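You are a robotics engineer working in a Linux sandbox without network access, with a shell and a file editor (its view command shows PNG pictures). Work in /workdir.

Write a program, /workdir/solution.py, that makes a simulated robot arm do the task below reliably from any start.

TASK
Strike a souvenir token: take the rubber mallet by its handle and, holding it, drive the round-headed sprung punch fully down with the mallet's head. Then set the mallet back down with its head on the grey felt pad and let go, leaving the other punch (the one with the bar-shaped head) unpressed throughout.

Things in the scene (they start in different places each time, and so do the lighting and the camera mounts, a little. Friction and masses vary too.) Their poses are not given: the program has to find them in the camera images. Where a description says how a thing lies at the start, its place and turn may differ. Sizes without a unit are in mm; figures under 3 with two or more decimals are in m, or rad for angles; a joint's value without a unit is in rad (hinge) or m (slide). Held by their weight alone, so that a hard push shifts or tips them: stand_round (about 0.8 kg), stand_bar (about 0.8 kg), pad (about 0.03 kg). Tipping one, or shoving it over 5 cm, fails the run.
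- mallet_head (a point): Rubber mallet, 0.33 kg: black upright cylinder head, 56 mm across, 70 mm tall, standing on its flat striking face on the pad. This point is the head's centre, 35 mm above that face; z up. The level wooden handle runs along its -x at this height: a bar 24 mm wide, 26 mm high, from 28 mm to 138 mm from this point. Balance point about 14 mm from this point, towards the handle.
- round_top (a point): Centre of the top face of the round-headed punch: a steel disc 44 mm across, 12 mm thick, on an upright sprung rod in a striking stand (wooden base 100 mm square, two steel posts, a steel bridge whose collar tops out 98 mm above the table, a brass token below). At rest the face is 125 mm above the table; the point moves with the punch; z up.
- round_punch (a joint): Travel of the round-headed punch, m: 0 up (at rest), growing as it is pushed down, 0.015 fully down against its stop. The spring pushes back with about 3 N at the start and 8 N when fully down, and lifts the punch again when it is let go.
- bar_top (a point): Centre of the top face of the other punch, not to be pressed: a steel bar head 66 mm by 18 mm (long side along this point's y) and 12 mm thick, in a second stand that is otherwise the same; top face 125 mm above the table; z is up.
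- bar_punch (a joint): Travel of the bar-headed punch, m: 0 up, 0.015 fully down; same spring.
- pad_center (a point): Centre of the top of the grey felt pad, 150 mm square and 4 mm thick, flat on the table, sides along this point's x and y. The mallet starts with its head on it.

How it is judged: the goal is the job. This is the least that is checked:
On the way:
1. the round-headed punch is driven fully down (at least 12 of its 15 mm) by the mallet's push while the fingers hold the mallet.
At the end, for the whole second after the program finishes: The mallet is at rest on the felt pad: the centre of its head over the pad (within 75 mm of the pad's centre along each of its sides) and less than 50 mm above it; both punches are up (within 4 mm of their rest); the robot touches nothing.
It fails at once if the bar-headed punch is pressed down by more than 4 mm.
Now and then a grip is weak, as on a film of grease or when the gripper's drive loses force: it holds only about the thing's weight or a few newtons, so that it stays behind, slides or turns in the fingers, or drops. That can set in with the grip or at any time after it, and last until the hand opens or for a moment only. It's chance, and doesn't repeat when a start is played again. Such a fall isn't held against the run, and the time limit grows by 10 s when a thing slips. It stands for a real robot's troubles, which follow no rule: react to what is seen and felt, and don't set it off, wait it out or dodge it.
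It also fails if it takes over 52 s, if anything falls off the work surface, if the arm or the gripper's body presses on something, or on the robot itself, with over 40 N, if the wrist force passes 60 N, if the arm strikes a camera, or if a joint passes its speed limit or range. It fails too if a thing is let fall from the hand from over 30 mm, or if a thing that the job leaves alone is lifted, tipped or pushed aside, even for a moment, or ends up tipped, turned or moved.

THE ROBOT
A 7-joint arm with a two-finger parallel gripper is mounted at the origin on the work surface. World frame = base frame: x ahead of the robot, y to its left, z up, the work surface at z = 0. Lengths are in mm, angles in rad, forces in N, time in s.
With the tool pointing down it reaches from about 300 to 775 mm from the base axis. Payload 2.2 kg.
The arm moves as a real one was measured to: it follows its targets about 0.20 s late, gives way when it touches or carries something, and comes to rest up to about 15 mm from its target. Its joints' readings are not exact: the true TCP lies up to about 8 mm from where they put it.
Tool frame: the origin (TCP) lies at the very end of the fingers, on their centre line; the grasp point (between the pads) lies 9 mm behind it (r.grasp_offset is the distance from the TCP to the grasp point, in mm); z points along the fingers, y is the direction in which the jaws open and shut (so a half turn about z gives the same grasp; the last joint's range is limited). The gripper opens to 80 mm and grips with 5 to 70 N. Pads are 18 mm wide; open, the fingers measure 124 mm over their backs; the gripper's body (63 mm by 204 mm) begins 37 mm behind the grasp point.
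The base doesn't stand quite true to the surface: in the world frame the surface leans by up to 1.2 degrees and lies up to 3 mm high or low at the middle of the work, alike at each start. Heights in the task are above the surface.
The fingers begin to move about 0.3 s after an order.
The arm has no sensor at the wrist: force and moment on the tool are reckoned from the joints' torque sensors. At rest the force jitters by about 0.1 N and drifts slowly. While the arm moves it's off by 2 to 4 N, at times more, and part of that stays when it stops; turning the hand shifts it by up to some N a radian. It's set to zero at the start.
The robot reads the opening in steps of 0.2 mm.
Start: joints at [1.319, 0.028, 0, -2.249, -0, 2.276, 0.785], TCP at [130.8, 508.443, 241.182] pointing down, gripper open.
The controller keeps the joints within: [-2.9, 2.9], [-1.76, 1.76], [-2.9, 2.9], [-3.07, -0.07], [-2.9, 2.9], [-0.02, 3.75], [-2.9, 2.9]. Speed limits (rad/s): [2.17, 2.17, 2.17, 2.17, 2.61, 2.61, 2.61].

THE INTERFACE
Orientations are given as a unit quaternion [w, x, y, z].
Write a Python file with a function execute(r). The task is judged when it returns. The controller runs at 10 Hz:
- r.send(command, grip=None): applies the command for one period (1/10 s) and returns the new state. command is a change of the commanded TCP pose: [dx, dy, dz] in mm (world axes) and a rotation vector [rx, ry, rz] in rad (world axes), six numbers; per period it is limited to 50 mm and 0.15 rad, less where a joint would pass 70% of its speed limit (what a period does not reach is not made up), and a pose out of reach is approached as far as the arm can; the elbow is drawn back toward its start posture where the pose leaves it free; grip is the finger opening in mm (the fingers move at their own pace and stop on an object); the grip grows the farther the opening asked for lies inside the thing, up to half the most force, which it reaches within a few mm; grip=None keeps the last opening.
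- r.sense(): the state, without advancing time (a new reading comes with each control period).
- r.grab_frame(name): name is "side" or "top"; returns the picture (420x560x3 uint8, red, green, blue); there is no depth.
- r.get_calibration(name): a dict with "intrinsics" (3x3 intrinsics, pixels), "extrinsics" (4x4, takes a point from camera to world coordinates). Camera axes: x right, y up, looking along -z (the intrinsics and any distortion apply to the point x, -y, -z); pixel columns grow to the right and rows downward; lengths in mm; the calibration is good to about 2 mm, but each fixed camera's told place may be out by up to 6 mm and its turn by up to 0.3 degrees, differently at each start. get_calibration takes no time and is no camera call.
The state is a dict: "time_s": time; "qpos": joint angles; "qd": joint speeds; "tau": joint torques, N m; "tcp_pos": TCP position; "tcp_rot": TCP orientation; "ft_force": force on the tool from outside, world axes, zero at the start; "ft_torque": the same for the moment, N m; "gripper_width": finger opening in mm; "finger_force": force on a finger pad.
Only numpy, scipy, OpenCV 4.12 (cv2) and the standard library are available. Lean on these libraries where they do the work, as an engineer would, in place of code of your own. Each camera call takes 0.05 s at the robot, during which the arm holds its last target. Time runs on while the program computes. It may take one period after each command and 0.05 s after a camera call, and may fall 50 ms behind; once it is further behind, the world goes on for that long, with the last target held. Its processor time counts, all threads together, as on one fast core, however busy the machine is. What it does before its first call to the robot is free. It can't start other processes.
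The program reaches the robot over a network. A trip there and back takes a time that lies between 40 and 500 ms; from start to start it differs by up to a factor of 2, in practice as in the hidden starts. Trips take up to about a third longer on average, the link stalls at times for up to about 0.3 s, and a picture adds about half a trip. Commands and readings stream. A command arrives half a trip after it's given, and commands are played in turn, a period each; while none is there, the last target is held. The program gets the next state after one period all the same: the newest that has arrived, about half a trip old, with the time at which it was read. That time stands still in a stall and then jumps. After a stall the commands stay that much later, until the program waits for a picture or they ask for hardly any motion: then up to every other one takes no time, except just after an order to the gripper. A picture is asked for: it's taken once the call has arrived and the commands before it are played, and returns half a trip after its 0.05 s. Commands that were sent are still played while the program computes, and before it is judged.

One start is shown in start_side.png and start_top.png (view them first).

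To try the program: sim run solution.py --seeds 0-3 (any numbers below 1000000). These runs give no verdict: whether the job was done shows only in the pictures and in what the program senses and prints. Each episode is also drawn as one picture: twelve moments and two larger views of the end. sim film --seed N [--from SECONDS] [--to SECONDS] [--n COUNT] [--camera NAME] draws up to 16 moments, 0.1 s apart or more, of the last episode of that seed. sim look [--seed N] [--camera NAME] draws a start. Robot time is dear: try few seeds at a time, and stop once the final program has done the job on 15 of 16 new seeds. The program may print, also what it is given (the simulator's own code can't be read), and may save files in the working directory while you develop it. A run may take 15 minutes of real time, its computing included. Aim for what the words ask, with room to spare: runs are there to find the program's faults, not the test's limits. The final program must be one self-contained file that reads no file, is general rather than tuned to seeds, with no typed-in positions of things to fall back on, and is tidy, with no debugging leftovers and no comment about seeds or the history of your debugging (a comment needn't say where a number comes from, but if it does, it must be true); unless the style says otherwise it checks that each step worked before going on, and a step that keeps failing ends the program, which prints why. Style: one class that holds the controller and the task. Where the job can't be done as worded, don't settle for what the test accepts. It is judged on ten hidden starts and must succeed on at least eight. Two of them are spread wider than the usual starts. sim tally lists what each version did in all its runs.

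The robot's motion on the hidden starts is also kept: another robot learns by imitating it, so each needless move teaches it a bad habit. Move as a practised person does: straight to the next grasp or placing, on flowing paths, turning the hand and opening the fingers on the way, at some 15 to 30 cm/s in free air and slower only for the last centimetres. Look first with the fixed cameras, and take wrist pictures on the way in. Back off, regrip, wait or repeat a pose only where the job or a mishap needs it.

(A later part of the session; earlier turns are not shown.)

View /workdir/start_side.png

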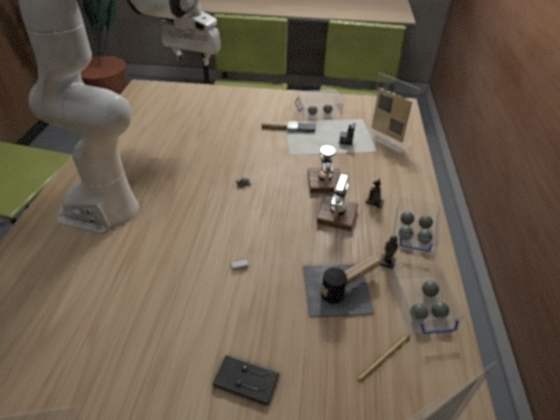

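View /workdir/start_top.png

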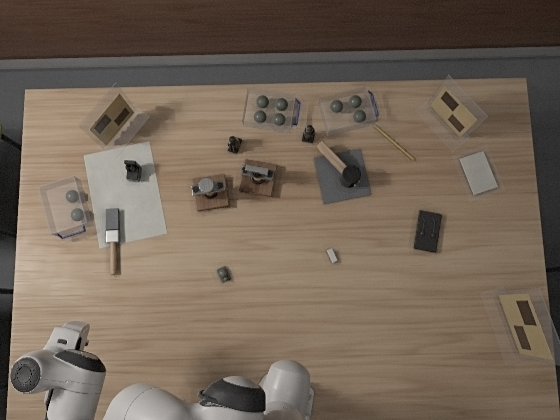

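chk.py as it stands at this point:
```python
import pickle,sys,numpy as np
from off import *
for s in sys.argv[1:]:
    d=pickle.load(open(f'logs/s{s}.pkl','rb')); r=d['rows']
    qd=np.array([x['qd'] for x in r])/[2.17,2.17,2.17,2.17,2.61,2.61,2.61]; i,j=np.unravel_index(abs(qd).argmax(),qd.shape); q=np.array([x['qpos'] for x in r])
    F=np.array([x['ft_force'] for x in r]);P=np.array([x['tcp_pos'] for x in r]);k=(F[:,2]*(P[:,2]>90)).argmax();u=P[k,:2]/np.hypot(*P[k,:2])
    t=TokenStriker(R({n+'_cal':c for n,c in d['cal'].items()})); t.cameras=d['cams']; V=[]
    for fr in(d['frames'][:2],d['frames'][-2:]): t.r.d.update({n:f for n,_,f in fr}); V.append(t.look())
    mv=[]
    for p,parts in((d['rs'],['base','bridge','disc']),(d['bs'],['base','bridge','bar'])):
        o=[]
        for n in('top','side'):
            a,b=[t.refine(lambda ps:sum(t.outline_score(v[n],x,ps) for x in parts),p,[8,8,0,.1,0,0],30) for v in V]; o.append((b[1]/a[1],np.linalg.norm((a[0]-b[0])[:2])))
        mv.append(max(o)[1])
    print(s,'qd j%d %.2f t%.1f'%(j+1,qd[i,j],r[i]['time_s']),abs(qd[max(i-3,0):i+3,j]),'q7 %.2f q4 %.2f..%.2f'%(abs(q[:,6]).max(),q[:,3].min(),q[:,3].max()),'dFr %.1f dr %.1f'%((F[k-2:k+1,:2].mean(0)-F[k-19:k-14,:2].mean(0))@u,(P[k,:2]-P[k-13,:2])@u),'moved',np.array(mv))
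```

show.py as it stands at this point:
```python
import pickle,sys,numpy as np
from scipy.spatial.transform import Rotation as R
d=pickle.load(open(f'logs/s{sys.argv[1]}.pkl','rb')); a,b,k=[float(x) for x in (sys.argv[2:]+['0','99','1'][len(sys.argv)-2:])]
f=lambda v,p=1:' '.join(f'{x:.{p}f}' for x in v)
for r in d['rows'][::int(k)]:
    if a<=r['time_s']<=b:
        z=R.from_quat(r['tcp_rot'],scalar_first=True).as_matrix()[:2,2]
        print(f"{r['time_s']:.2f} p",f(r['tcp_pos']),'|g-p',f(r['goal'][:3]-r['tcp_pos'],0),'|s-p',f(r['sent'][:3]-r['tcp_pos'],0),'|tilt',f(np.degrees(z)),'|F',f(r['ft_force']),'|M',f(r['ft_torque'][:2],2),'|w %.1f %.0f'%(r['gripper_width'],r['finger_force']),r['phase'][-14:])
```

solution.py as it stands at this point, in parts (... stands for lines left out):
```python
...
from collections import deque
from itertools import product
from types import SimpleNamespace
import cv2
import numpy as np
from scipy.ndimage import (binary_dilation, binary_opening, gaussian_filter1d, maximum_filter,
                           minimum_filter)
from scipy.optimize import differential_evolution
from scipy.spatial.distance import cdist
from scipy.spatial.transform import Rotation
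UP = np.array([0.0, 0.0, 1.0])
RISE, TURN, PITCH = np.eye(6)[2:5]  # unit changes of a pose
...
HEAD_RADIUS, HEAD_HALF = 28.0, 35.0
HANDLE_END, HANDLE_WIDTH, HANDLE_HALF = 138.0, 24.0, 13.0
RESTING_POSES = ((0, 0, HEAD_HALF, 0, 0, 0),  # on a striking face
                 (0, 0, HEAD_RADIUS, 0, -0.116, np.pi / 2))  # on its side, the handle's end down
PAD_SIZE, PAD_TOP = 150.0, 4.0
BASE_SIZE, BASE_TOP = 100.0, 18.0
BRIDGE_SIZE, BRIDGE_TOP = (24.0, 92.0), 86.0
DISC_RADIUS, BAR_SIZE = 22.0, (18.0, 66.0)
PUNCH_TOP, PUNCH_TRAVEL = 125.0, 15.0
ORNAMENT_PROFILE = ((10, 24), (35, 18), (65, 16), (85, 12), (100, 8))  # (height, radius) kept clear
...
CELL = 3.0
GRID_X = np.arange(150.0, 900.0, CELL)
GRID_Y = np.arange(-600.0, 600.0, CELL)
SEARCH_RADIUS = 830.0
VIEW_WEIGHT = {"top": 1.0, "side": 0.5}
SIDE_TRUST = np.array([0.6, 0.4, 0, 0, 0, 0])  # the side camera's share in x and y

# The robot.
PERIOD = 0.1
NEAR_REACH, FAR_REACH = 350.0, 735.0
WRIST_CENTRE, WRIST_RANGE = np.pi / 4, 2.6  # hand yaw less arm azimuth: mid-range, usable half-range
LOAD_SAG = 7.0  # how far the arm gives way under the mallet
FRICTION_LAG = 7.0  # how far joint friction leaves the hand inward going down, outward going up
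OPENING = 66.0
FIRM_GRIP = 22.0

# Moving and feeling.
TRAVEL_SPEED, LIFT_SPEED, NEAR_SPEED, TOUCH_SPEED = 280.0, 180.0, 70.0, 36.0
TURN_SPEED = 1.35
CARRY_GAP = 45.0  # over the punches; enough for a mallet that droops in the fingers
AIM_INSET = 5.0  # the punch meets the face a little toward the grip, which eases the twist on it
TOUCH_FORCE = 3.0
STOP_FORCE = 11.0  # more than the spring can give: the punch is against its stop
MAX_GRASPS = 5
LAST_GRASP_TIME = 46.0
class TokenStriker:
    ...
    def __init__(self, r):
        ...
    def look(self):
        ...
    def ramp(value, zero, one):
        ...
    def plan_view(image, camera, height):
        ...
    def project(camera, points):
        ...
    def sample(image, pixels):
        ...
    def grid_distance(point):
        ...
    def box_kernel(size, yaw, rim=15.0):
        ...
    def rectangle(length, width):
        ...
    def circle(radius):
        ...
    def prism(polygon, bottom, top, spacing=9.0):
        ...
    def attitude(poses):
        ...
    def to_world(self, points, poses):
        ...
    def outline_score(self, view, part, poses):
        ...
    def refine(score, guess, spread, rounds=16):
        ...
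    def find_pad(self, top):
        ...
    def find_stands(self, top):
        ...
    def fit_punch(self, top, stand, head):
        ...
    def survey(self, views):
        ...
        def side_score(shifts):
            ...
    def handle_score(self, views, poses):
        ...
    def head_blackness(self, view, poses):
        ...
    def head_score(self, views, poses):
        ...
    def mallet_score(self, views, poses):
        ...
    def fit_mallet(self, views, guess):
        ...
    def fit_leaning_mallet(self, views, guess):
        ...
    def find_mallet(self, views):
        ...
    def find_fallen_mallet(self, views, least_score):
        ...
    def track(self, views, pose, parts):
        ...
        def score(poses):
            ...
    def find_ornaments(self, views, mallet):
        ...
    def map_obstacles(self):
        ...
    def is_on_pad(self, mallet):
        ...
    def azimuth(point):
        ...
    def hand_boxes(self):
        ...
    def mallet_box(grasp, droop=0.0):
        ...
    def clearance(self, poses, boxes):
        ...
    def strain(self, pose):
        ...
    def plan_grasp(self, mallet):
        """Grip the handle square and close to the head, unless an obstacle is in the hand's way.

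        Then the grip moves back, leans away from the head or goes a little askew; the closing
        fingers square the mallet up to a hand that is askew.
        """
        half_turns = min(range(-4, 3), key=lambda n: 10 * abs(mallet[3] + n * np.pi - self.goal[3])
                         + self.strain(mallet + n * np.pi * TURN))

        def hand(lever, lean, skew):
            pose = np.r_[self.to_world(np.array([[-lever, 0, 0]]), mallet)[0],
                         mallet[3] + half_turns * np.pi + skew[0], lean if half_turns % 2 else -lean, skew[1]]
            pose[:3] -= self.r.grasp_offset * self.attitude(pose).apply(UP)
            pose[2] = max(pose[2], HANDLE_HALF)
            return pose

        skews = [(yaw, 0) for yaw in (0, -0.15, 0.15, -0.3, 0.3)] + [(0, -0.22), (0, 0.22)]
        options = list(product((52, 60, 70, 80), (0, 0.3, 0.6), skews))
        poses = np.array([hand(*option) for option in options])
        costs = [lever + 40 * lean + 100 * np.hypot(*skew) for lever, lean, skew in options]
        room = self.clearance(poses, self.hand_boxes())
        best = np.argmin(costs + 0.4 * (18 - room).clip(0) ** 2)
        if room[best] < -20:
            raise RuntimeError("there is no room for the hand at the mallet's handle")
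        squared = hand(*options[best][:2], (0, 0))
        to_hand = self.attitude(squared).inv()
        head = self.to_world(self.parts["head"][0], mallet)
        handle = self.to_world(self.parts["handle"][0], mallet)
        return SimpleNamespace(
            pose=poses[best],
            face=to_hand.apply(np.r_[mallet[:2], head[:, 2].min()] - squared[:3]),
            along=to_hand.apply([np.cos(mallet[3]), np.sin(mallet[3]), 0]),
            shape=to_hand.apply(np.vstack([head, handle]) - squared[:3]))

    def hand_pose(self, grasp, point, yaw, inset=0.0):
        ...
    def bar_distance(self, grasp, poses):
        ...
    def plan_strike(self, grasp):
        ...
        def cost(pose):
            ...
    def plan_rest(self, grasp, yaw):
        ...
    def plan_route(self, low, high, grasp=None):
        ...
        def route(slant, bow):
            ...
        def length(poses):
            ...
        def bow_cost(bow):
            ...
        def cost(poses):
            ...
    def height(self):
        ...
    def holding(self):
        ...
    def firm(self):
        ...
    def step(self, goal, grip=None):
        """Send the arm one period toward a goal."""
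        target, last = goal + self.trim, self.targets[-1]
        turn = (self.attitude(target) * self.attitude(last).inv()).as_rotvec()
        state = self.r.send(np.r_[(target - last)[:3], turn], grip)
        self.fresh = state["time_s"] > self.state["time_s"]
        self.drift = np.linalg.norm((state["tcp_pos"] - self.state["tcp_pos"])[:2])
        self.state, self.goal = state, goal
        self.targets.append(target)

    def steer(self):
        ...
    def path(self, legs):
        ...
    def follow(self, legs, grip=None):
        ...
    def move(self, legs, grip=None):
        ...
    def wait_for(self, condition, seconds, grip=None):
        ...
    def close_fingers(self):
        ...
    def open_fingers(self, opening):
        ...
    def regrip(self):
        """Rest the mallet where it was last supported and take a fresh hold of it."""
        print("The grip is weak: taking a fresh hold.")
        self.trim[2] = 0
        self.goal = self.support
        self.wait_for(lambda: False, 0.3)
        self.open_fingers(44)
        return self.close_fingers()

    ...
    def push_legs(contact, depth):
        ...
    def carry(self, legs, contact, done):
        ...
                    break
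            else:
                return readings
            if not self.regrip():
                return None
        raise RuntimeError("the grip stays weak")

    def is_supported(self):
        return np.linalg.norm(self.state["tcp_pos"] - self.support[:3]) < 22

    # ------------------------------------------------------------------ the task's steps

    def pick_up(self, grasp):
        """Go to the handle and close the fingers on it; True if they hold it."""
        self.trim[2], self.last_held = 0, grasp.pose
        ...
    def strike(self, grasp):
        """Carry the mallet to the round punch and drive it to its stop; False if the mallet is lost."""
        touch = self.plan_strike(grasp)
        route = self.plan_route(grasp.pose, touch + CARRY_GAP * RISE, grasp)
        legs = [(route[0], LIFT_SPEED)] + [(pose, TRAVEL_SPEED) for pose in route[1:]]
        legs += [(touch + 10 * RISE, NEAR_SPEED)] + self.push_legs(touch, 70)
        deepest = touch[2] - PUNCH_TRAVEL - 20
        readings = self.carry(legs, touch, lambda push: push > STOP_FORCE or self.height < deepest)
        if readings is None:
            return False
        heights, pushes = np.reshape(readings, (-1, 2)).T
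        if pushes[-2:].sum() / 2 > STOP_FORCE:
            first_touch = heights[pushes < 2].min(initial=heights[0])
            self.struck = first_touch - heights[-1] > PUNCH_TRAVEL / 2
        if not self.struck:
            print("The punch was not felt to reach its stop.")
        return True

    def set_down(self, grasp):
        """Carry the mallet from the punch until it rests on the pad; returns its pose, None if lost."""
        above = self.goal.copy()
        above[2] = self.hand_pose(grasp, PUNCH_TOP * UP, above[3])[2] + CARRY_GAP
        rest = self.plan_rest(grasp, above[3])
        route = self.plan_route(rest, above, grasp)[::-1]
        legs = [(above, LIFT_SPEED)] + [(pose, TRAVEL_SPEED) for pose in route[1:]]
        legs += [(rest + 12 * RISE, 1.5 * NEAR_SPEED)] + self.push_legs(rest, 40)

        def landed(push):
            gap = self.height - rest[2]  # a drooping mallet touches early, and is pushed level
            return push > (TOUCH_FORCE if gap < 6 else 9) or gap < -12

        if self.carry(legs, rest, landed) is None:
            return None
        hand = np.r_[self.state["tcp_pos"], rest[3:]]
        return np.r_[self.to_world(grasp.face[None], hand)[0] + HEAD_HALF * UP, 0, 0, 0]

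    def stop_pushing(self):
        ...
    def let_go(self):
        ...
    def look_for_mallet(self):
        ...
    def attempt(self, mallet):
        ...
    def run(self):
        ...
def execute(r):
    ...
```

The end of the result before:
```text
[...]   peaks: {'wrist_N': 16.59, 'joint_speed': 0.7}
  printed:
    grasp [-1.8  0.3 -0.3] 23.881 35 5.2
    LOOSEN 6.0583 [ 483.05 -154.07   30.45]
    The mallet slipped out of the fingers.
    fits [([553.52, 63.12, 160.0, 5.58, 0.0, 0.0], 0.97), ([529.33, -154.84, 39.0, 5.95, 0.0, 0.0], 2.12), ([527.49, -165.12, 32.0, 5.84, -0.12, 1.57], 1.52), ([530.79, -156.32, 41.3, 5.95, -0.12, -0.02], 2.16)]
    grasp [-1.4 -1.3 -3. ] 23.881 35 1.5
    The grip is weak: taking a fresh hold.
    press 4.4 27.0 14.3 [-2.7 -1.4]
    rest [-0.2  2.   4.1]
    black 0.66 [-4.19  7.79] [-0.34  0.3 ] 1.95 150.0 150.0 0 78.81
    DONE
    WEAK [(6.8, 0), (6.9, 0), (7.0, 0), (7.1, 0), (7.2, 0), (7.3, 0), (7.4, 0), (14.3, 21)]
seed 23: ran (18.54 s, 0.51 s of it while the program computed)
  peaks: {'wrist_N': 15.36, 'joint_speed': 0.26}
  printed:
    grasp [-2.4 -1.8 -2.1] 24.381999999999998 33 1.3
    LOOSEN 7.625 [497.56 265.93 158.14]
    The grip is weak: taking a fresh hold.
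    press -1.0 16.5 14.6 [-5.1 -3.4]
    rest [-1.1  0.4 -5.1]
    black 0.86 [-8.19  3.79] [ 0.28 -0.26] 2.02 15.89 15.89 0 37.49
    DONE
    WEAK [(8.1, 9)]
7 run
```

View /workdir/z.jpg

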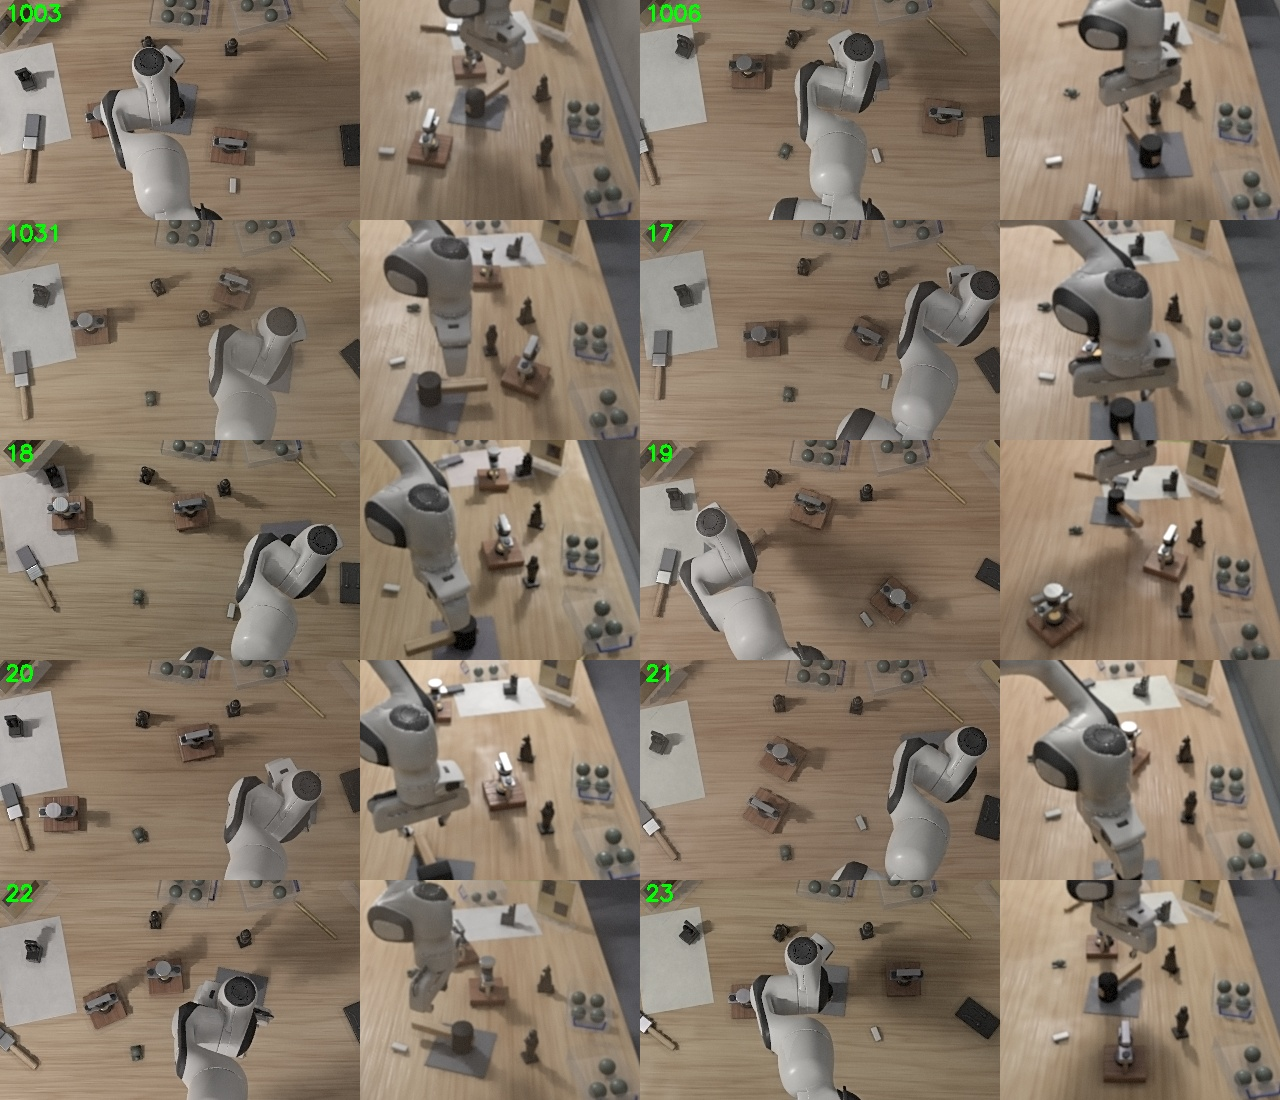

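```bash
cd /workdir; python3 chk.py 1003 1006 1031 17 18 20 22 23; python3 show.py 22 13.9 14.8; python3 - <<'E'
import glob,os,cv2,numpy as np
cv2.imwrite('z.jpg',np.hstack([cv2.imread(max(glob.glob(f'pics/film_*_{s}.png'),key=os.path.getmtime))[675:,600:] for s in(20,21)]))
E
```

View /workdir/z.jpg

```text
1003 qd j2 0.29 t3.5 [0.22 0.25 0.28 0.29 0.29 0.25] q7 0.79 q4 -2.42..-1.78 dFr 0.4 dr 3.0 moved [8.75 0.31]
1006 qd j7 -0.39 t3.3 [0.36 0.36 0.38 0.39 0.39 0.38] q7 1.56 q4 -2.61..-1.79 dFr -2.2 dr 6.5 moved [1.06 0.22]
1031 qd j5 0.31 t3.7 [0.1  0.22 0.29 0.31 0.3  0.26] q7 1.08 q4 -2.85..-1.69 dFr -5.0 dr 4.4 moved [0.21 1.26]
17 qd j7 -0.42 t3.7 [0.33 0.37 0.4  0.42 0.41 0.38] q7 1.52 q4 -2.82..-1.69 dFr -5.1 dr -0.6 moved [11.57  0.15]
18 qd j4 0.36 t17.6 [0.28 0.31 0.34 0.36 0.35 0.29] q7 0.88 q4 -2.84..-1.70 dFr -4.0 dr 8.8 moved [0.32 1.26]
20 qd j5 0.53 t4.2 [0.04 0.26 0.44 0.53 0.49 0.39] q7 1.94 q4 -2.85..-2.22 dFr -7.3 dr 31.8 moved [0.45 0.3 ]
22 qd j7 -0.70 t3.4 [0.57 0.64 0.68 0.7  0.68 0.62] q7 2.63 q4 -2.82..-2.25 dFr -4.1 dr 10.3 moved [0.88 0.12]
23 qd j2 0.26 t3.2 [0.18 0.22 0.24 0.26 0.25 0.23] q7 0.79 q4 -2.53..-2.12 dFr -0.6 dr -0.9 moved [1.   0.41]
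13.92 p 481.6 -136.4 33.4 |g-p -1 -1 -3 |s-p 8 -6 -3 |tilt -0.9 0.0 |F 0.5 0.3 0.7 |M -0.09 0.01 |w 45.3 0 ngers/wait_for
14.03 p 481.7 -136.2 33.3 |g-p -2 -2 -3 |s-p 8 -6 -3 |tilt -0.8 0.1 |F -0.1 0.4 0.6 |M -0.08 0.09 |w 34.6 0 ngers/wait_for
14.12 p 481.6 -136.5 33.2 |g-p -1 -1 -3 |s-p 8 -6 -3 |tilt -0.8 0.2 |F 0.0 0.3 0.9 |M -0.05 0.05 |w 24.5 1 ngers/wait_for
14.22 p 481.6 -136.5 33.2 |g-p -1 -1 -3 |s-p 8 -6 -3 |tilt -0.8 0.2 |F -0.8 0.2 2.3 |M -0.13 0.22 |w 23.9 35 ngers/wait_for
14.32 p 481.6 -136.7 33.1 |g-p -1 -1 -3 |s-p 8 -6 -3 |tilt -0.8 0.3 |F 0.4 1.1 1.1 |M 0.13 -0.01 |w 23.9 21 e/carry/follow
14.43 p 481.6 -136.5 33.1 |g-p -1 -1 -3 |s-p 4 -4 5 |tilt -0.8 0.4 |F -0.4 -0.7 1.2 |M -0.23 0.11 |w 23.9 13 egrip/wait_for
14.53 p 481.6 -136.5 33.1 |g-p -1 -1 -3 |s-p 4 -4 -3 |tilt -0.7 0.4 |F -0.7 -1.3 1.5 |M -0.40 0.21 |w 23.9 13 egrip/wait_for
14.62 p 481.6 -136.5 33.0 |g-p -1 -1 -3 |s-p 4 -4 -3 |tilt -0.7 0.5 |F -0.5 -1.2 1.6 |M -0.36 0.20 |w 23.9 13 egrip/wait_for
14.72 p 481.6 -136.5 32.9 |g-p -1 -1 -3 |s-p 4 -4 -3 |tilt -0.7 0.5 |F -0.7 -1.2 1.6 |M -0.35 0.20 |w 23.9 13 ngers/wait_for
```

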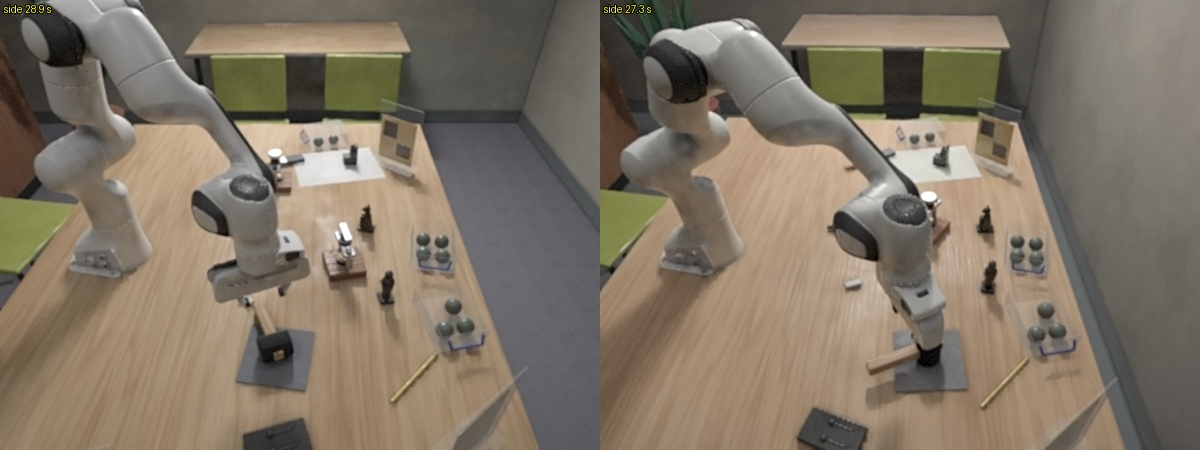

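```bash
cd /workdir; python3 - <<'E'
import pickle
print(pickle.load(open('logs/s17.pkl','rb'))['rs'])
s=open('dev.py').read()
def rep(a,b):
    global s
    assert a in s,a
    s=s.replace(a,b)
rep('TURN_SPEED = 1.35','TURN_SPEED = 1.15\nMAX_STEP = 34.0  # per period; the arm would cut a much longer step short')
rep('np.pi / 4, 2.6','np.pi / 4, 2.35')
rep('''        half_turns = min(range(-4, 3), key=lambda n: 10 * abs(mallet[3] + n * np.pi - self.goal[3])
                         + self.strain(mallet + n * np.pi * TURN))
''','''        easy_yaw = (self.goal[3] + self.azimuth(mallet) + WRIST_CENTRE) / 2
        half_turns = min(range(-4, 3), key=lambda n: 10 * abs(mallet[3] + n * np.pi - easy_yaw)
                         + self.strain(mallet + n * np.pi * TURN))
''')
rep('''        turn = (self.attitude(target)''','''        target = last + (target - last) * MAX_STEP / max(np.linalg.norm((target - last)[:3]), MAX_STEP)
        turn = (self.attitude(target)''')
rep('self.wait_for(lambda: False, 0.3)','self.wait_for(lambda: abs(self.height - self.support[2]) < 4, 0.4)')
rep('''        if not self.struck:
            print("The punch was not felt to reach its stop.")
''','''        if self.struck:
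            print(f"The round punch is at its stop, under {pushes[-1]:.0f} N.")
        else:
            print("The round punch was not felt to reach its stop.")
''')
rep('"""Carry the mallet from the punch until it rests on the pad;','"""Lift the mallet clear and carry it until it rests on the pad;')
rep('''    def is_supported(self):
''','''    def is_supported(self):
        """Whether the held mallet is on, or only just off, the thing it last rested on."""
''')
open('dev.py','w').write(s)
E
grep -v '#DBG' dev.py > solution.py; wc solution.py; awk 'length>112{print FILENAME":"FNR": "length}' solution.py; sed -n '/# -* control/,$p' solution.py
```

```text
[4.94710964e+02 2.08978572e+02 0.00000000e+00 8.43559449e-02
 0.00000000e+00 0.00000000e+00]
  812  4675 41537 solution.py
solution.py:410: 113
    # ------------------------------------------------------------------ control

    @property
    def height(self):
        return self.state["tcp_pos"][2]

    @property
    def holding(self):
        return 0.7 * HANDLE_WIDTH < self.state["gripper_width"] < 1.6 * HANDLE_WIDTH

    @property
    def firm(self):
        return self.state["finger_force"] > FIRM_GRIP

    def step(self, goal, grip=None):
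        """Send the arm one period toward a goal."""
        target, last = goal + self.trim, self.targets[-1]
        target = last + (target - last) * MAX_STEP / max(np.linalg.norm((target - last)[:3]), MAX_STEP)
        turn = (self.attitude(target) * self.attitude(last).inv()).as_rotvec()
        state = self.r.send(np.r_[(target - last)[:3], turn], grip)
        self.fresh = state["time_s"] > self.state["time_s"]
        self.drift = np.linalg.norm((state["tcp_pos"] - self.state["tcp_pos"])[:2])
        self.state, self.goal = state, goal
        self.targets.append(target)

    def steer(self):
        """Learn by how much the arm stays beside its targets, unless it is moving fast sideways."""
        targets = np.array(self.targets)
        if self.fresh and self.drift < 3 and np.linalg.norm(targets[-2, :2] - targets[-5, :2]) < 15:
            lagged = np.average(targets[-5:-1, :2], axis=0, weights=[1, 2, 2, 1])
            shortfall = (lagged - self.state["tcp_pos"][:2]).clip(-25, 25)
            self.trim[:2] += 0.25 * (shortfall - self.trim[:2])

    def path(self, legs):
        """Poses, a period apart, along (waypoint, speed) legs with the corners rounded off."""
        waypoints = np.array([self.goal] + [pose for pose, _ in legs])
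        radii = np.linalg.norm(waypoints[:, :2], axis=1, keepdims=True)
        waypoints[:, :2] *= np.maximum(min(NEAR_REACH, radii[0, 0], radii[-1, 0]) / radii, 1)
        moves = np.diff(waypoints, axis=0)
        moves[:, 3] = np.maximum(abs(moves[:, 3]), abs(moves[:, 3] - np.diff(self.azimuth(waypoints.T))))
        durations = np.maximum(np.linalg.norm(moves[:, :3], axis=1) / [speed for _, speed in legs],
                               np.linalg.norm(moves[:, 3:], axis=1) / TURN_SPEED)
        arrivals = np.r_[0, np.cumsum(durations)]
        times = np.arange(-2 * PERIOD, arrivals[-1] + 3 * PERIOD, PERIOD)
        poses = np.column_stack([np.interp(times, arrivals, column) for column in waypoints.T])
        poses = gaussian_filter1d(poses, 1.5, axis=0, mode="nearest", radius=3)
        poses[-1] = waypoints[-1]
        return poses

    def follow(self, legs, grip=None):
        """Move along legs, yielding after each new reading so that the caller can watch or stop."""
        for pose in self.path(legs):
            move = (pose - self.goal)[:3]
            if move[2] > 0.5 or np.hypot(*move[:2]) > 6:
                expected = -FRICTION_LAG * np.clip(move[2] / 2, -1, 1) * pose[:2] / np.hypot(*pose[:2])
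                self.trim[:2] += 0.3 * (expected - self.trim[:2])
            self.step(pose, grip)
            while not self.fresh and np.linalg.norm(move) < 1.2 * TOUCH_SPEED * PERIOD:
                self.step(pose)  # do not creep on blind while the link stalls
            if self.fresh:
                yield

    def move(self, legs, grip=None):
        for _ in self.follow(legs, grip):
            pass

    def wait_for(self, condition, seconds, grip=None):
        for _ in range(round(seconds / PERIOD)):
            self.step(self.goal, grip)
            if condition():
                return True
        return False

    def close_fingers(self):
        """Grip; True if the fingers stop on something as wide as the handle."""
        self.wait_for(lambda: self.holding and self.firm or self.state["gripper_width"] < 10, 1.4, grip=0)
        return self.holding

    def open_fingers(self, opening):
        if not self.wait_for(lambda: self.state["gripper_width"] > 38, 2.0, grip=opening):
            raise RuntimeError("the fingers do not open")

    def regrip(self):
        """Rest the mallet where it was last supported and take a fresh hold of it."""
        print("The grip is weak: taking a fresh hold.")
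        self.trim[2] = 0
        self.goal = self.support
        self.wait_for(lambda: abs(self.height - self.support[2]) < 4, 0.4)
        self.open_fingers(44)
        return self.close_fingers()

    @staticmethod
    def push_legs(contact, depth):
        """Slow legs down to a contact and on past it, slanted inward because the arm yields outward."""
        inward = np.r_[-contact[:2] / np.hypot(*contact[:2]), 0, 0, 0, 0]
        return [(contact, TOUCH_SPEED), (contact + depth * (0.15 * inward - RISE), TOUCH_SPEED)]

    def carry(self, legs, contact, done):
        """Carry the mallet along legs that end going down on something, until done(push) says so.

        Returns the (height, push) readings of the way down, or None if the mallet was lost.
        """
        in_air, readings = deque([self.state["ft_force"][2]], maxlen=10), []
        for _ in range(MAX_GRASPS):
            self.trim[2] = LOAD_SAG
            for _ in self.follow(legs[-1:] if readings else legs):
                if not self.holding:
                    return None
                gap, force = self.height - contact[2], self.state["ft_force"][2]
                arrived = np.linalg.norm((self.goal - contact)[:2]) < 5 and self.goal[2] < self.height - 3
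                if arrived and gap > 5:
                    self.steer()
                if readings or arrived and gap < CARRY_GAP - 10:
                    readings.append((self.height, force - np.median(in_air)))
                    push = sum(reading[1] for reading in readings[-2:]) / 2
                    if done(push):
                        return readings
                    if push > TOUCH_FORCE and gap < 6 and not self.is_supported():
                        self.support = self.goal + (self.height - self.goal[2]) * RISE
                else:
                    in_air.append(force)
                if self.firm:
                    self.last_held = self.state["tcp_pos"]
                elif self.is_supported():
                    break
            else:
                return readings
            if not self.regrip():
                return None
        raise RuntimeError("the grip stays weak")

    def is_supported(self):
        """Whether the held mallet is on, or only just off, the thing it last rested on."""
        return np.linalg.norm(self.state["tcp_pos"] - self.support[:3]) < 22

    # ------------------------------------------------------------------ the task's steps

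    def pick_up(self, grasp):
        """Go to the handle and close the fingers on it; True if they hold it."""
        self.trim[2], self.last_held = 0, grasp.pose
        route = self.plan_route(grasp.pose, self.goal)[-2::-1]
        legs = [(pose, TRAVEL_SPEED) for pose in route]
        legs += [(grasp.pose + 35 * RISE, 1.5 * NEAR_SPEED), (grasp.pose, NEAR_SPEED)]
        forces = deque(maxlen=12)
        for _ in self.follow(legs, OPENING):
            if self.height < route[-1][2] + 60:
                self.steer()
            forces.append(self.state["ft_force"][2])
            if forces[-1] - np.median(forces) > 6 and self.height < PUNCH_TOP:
                if self.height > grasp.pose[2] + 15:
                    print("The hand met something on its way to the handle.")
                    return False
                self.stop_pushing()
                break
        for _ in range(8):
            if np.linalg.norm(grasp.pose[:2] - self.state["tcp_pos"][:2]) < 5:
                break
            self.step(self.goal)
            self.steer()
        if not self.close_fingers():
            print("The fingers missed the handle.")
            return False
        self.support = self.goal
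        return True

    def strike(self, grasp):
        """Carry the mallet to the round punch and drive it to its stop; False if the mallet is lost."""
        touch = self.plan_strike(grasp)
        route = self.plan_route(grasp.pose, touch + CARRY_GAP * RISE, grasp)
        legs = [(route[0], LIFT_SPEED)] + [(pose, TRAVEL_SPEED) for pose in route[1:]]
        legs += [(touch + 10 * RISE, NEAR_SPEED)] + self.push_legs(touch, 70)
        deepest = touch[2] - PUNCH_TRAVEL - 20
        readings = self.carry(legs, touch, lambda push: push > STOP_FORCE or self.height < deepest)
        if readings is None:
            return False
        heights, pushes = np.reshape(readings, (-1, 2)).T
        if pushes[-2:].sum() / 2 > STOP_FORCE:
            first_touch = heights[pushes < 2].min(initial=heights[0])
            self.struck = first_touch - heights[-1] > PUNCH_TRAVEL / 2
        if self.struck:
            print(f"The round punch is at its stop, under {pushes[-1]:.0f} N.")
        else:
            print("The round punch was not felt to reach its stop.")
        return True

    def set_down(self, grasp):
        """Lift the mallet clear and carry it until it rests on the pad; returns its pose, None if lost."""
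        above = self.goal.copy()
        above[2] = self.hand_pose(grasp, PUNCH_TOP * UP, above[3])[2] + CARRY_GAP
        rest = self.plan_rest(grasp, above[3])
        route = self.plan_route(rest, above, grasp)[::-1]
        legs = [(above, LIFT_SPEED)] + [(pose, TRAVEL_SPEED) for pose in route[1:]]
        legs += [(rest + 12 * RISE, 1.5 * NEAR_SPEED)] + self.push_legs(rest, 40)

        def landed(push):
            gap = self.height - rest[2]  # a drooping mallet touches early, and is pushed level
            return push > (TOUCH_FORCE if gap < 6 else 9) or gap < -12

        if self.carry(legs, rest, landed) is None:
            return None
        hand = np.r_[self.state["tcp_pos"], rest[3:]]
        return np.r_[self.to_world(grasp.face[None], hand)[0] + HEAD_HALF * UP, 0, 0, 0]

    def stop_pushing(self):
        self.trim[2] = 0
        self.goal = self.goal + (self.height - self.goal[2]) * RISE

    def let_go(self):
        self.stop_pushing()
        self.open_fingers(OPENING)

    def look_for_mallet(self):
        """Swing the arm out of the cameras' way, then find the mallet and what it has shifted."""
        for least_score in (1.3, 1.0):
            above = self.goal + max(PUNCH_TOP + 2 * HEAD_HALF + 15 - self.goal[2], 0) * RISE
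            bearing = min(max(self.azimuth(above), self.azimuth(self.last_held)) + 0.55, 1.6)
            aside = np.array([440 * np.cos(bearing), 440 * np.sin(bearing), 230,
                              above[3] + bearing - self.azimuth(above), 0, 0])
            self.move([(above, LIFT_SPEED), (aside, TRAVEL_SPEED)], OPENING)
            views = self.look()
            mallet = self.find_fallen_mallet(views, least_score)
            if mallet is not None:
                self.pad = self.track(views, self.pad, ["pad"])
                self.round_stand = self.track(views, self.round_stand, ["base", "bridge", "disc"])
                self.bar_stand = self.track(views, self.bar_stand, ["base", "bridge", "bar"])
                self.map_obstacles()
                return mallet
        raise RuntimeError("the mallet is nowhere to be seen")

    def attempt(self, mallet):
        """Pick the mallet up, strike if that is still to do, and put it down; True if it is seen there."""
        grasp = self.plan_grasp(mallet)
        if not self.pick_up(grasp):
            self.let_go()
            return False
        placed = self.set_down(grasp) if self.struck or self.strike(grasp) else None
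        if placed is None:
            print("The mallet slipped out of the fingers.")
            return False
        self.let_go()
        self.move([(self.goal + 110 * RISE, LIFT_SPEED)])
        blackness = max(self.head_blackness(view, placed)[0] for view in self.look().values())
        return self.is_on_pad(placed) and blackness > 0.25

    def run(self):
        views = self.look()
        self.survey(views)
        mallet = self.find_mallet(views)
        self.ornaments = self.find_ornaments(views, mallet)
        self.map_obstacles()
        for _ in range(MAX_GRASPS):
            if self.attempt(mallet) and self.struck:
                return
            mallet = self.look_for_mallet()
            if self.struck and self.is_on_pad(mallet):
                return
            if self.state["time_s"] > LAST_GRASP_TIME:
                raise RuntimeError("there is no time left for another try")
        raise RuntimeError(f"the job is not done after {MAX_GRASPS} grasps")


def execute(r):
    try:
        TokenStriker(r).run()
        print("The token is struck and the mallet is back on the pad.")
    except RuntimeError as reason:
        print(f"Giving up: {reason}.")
```

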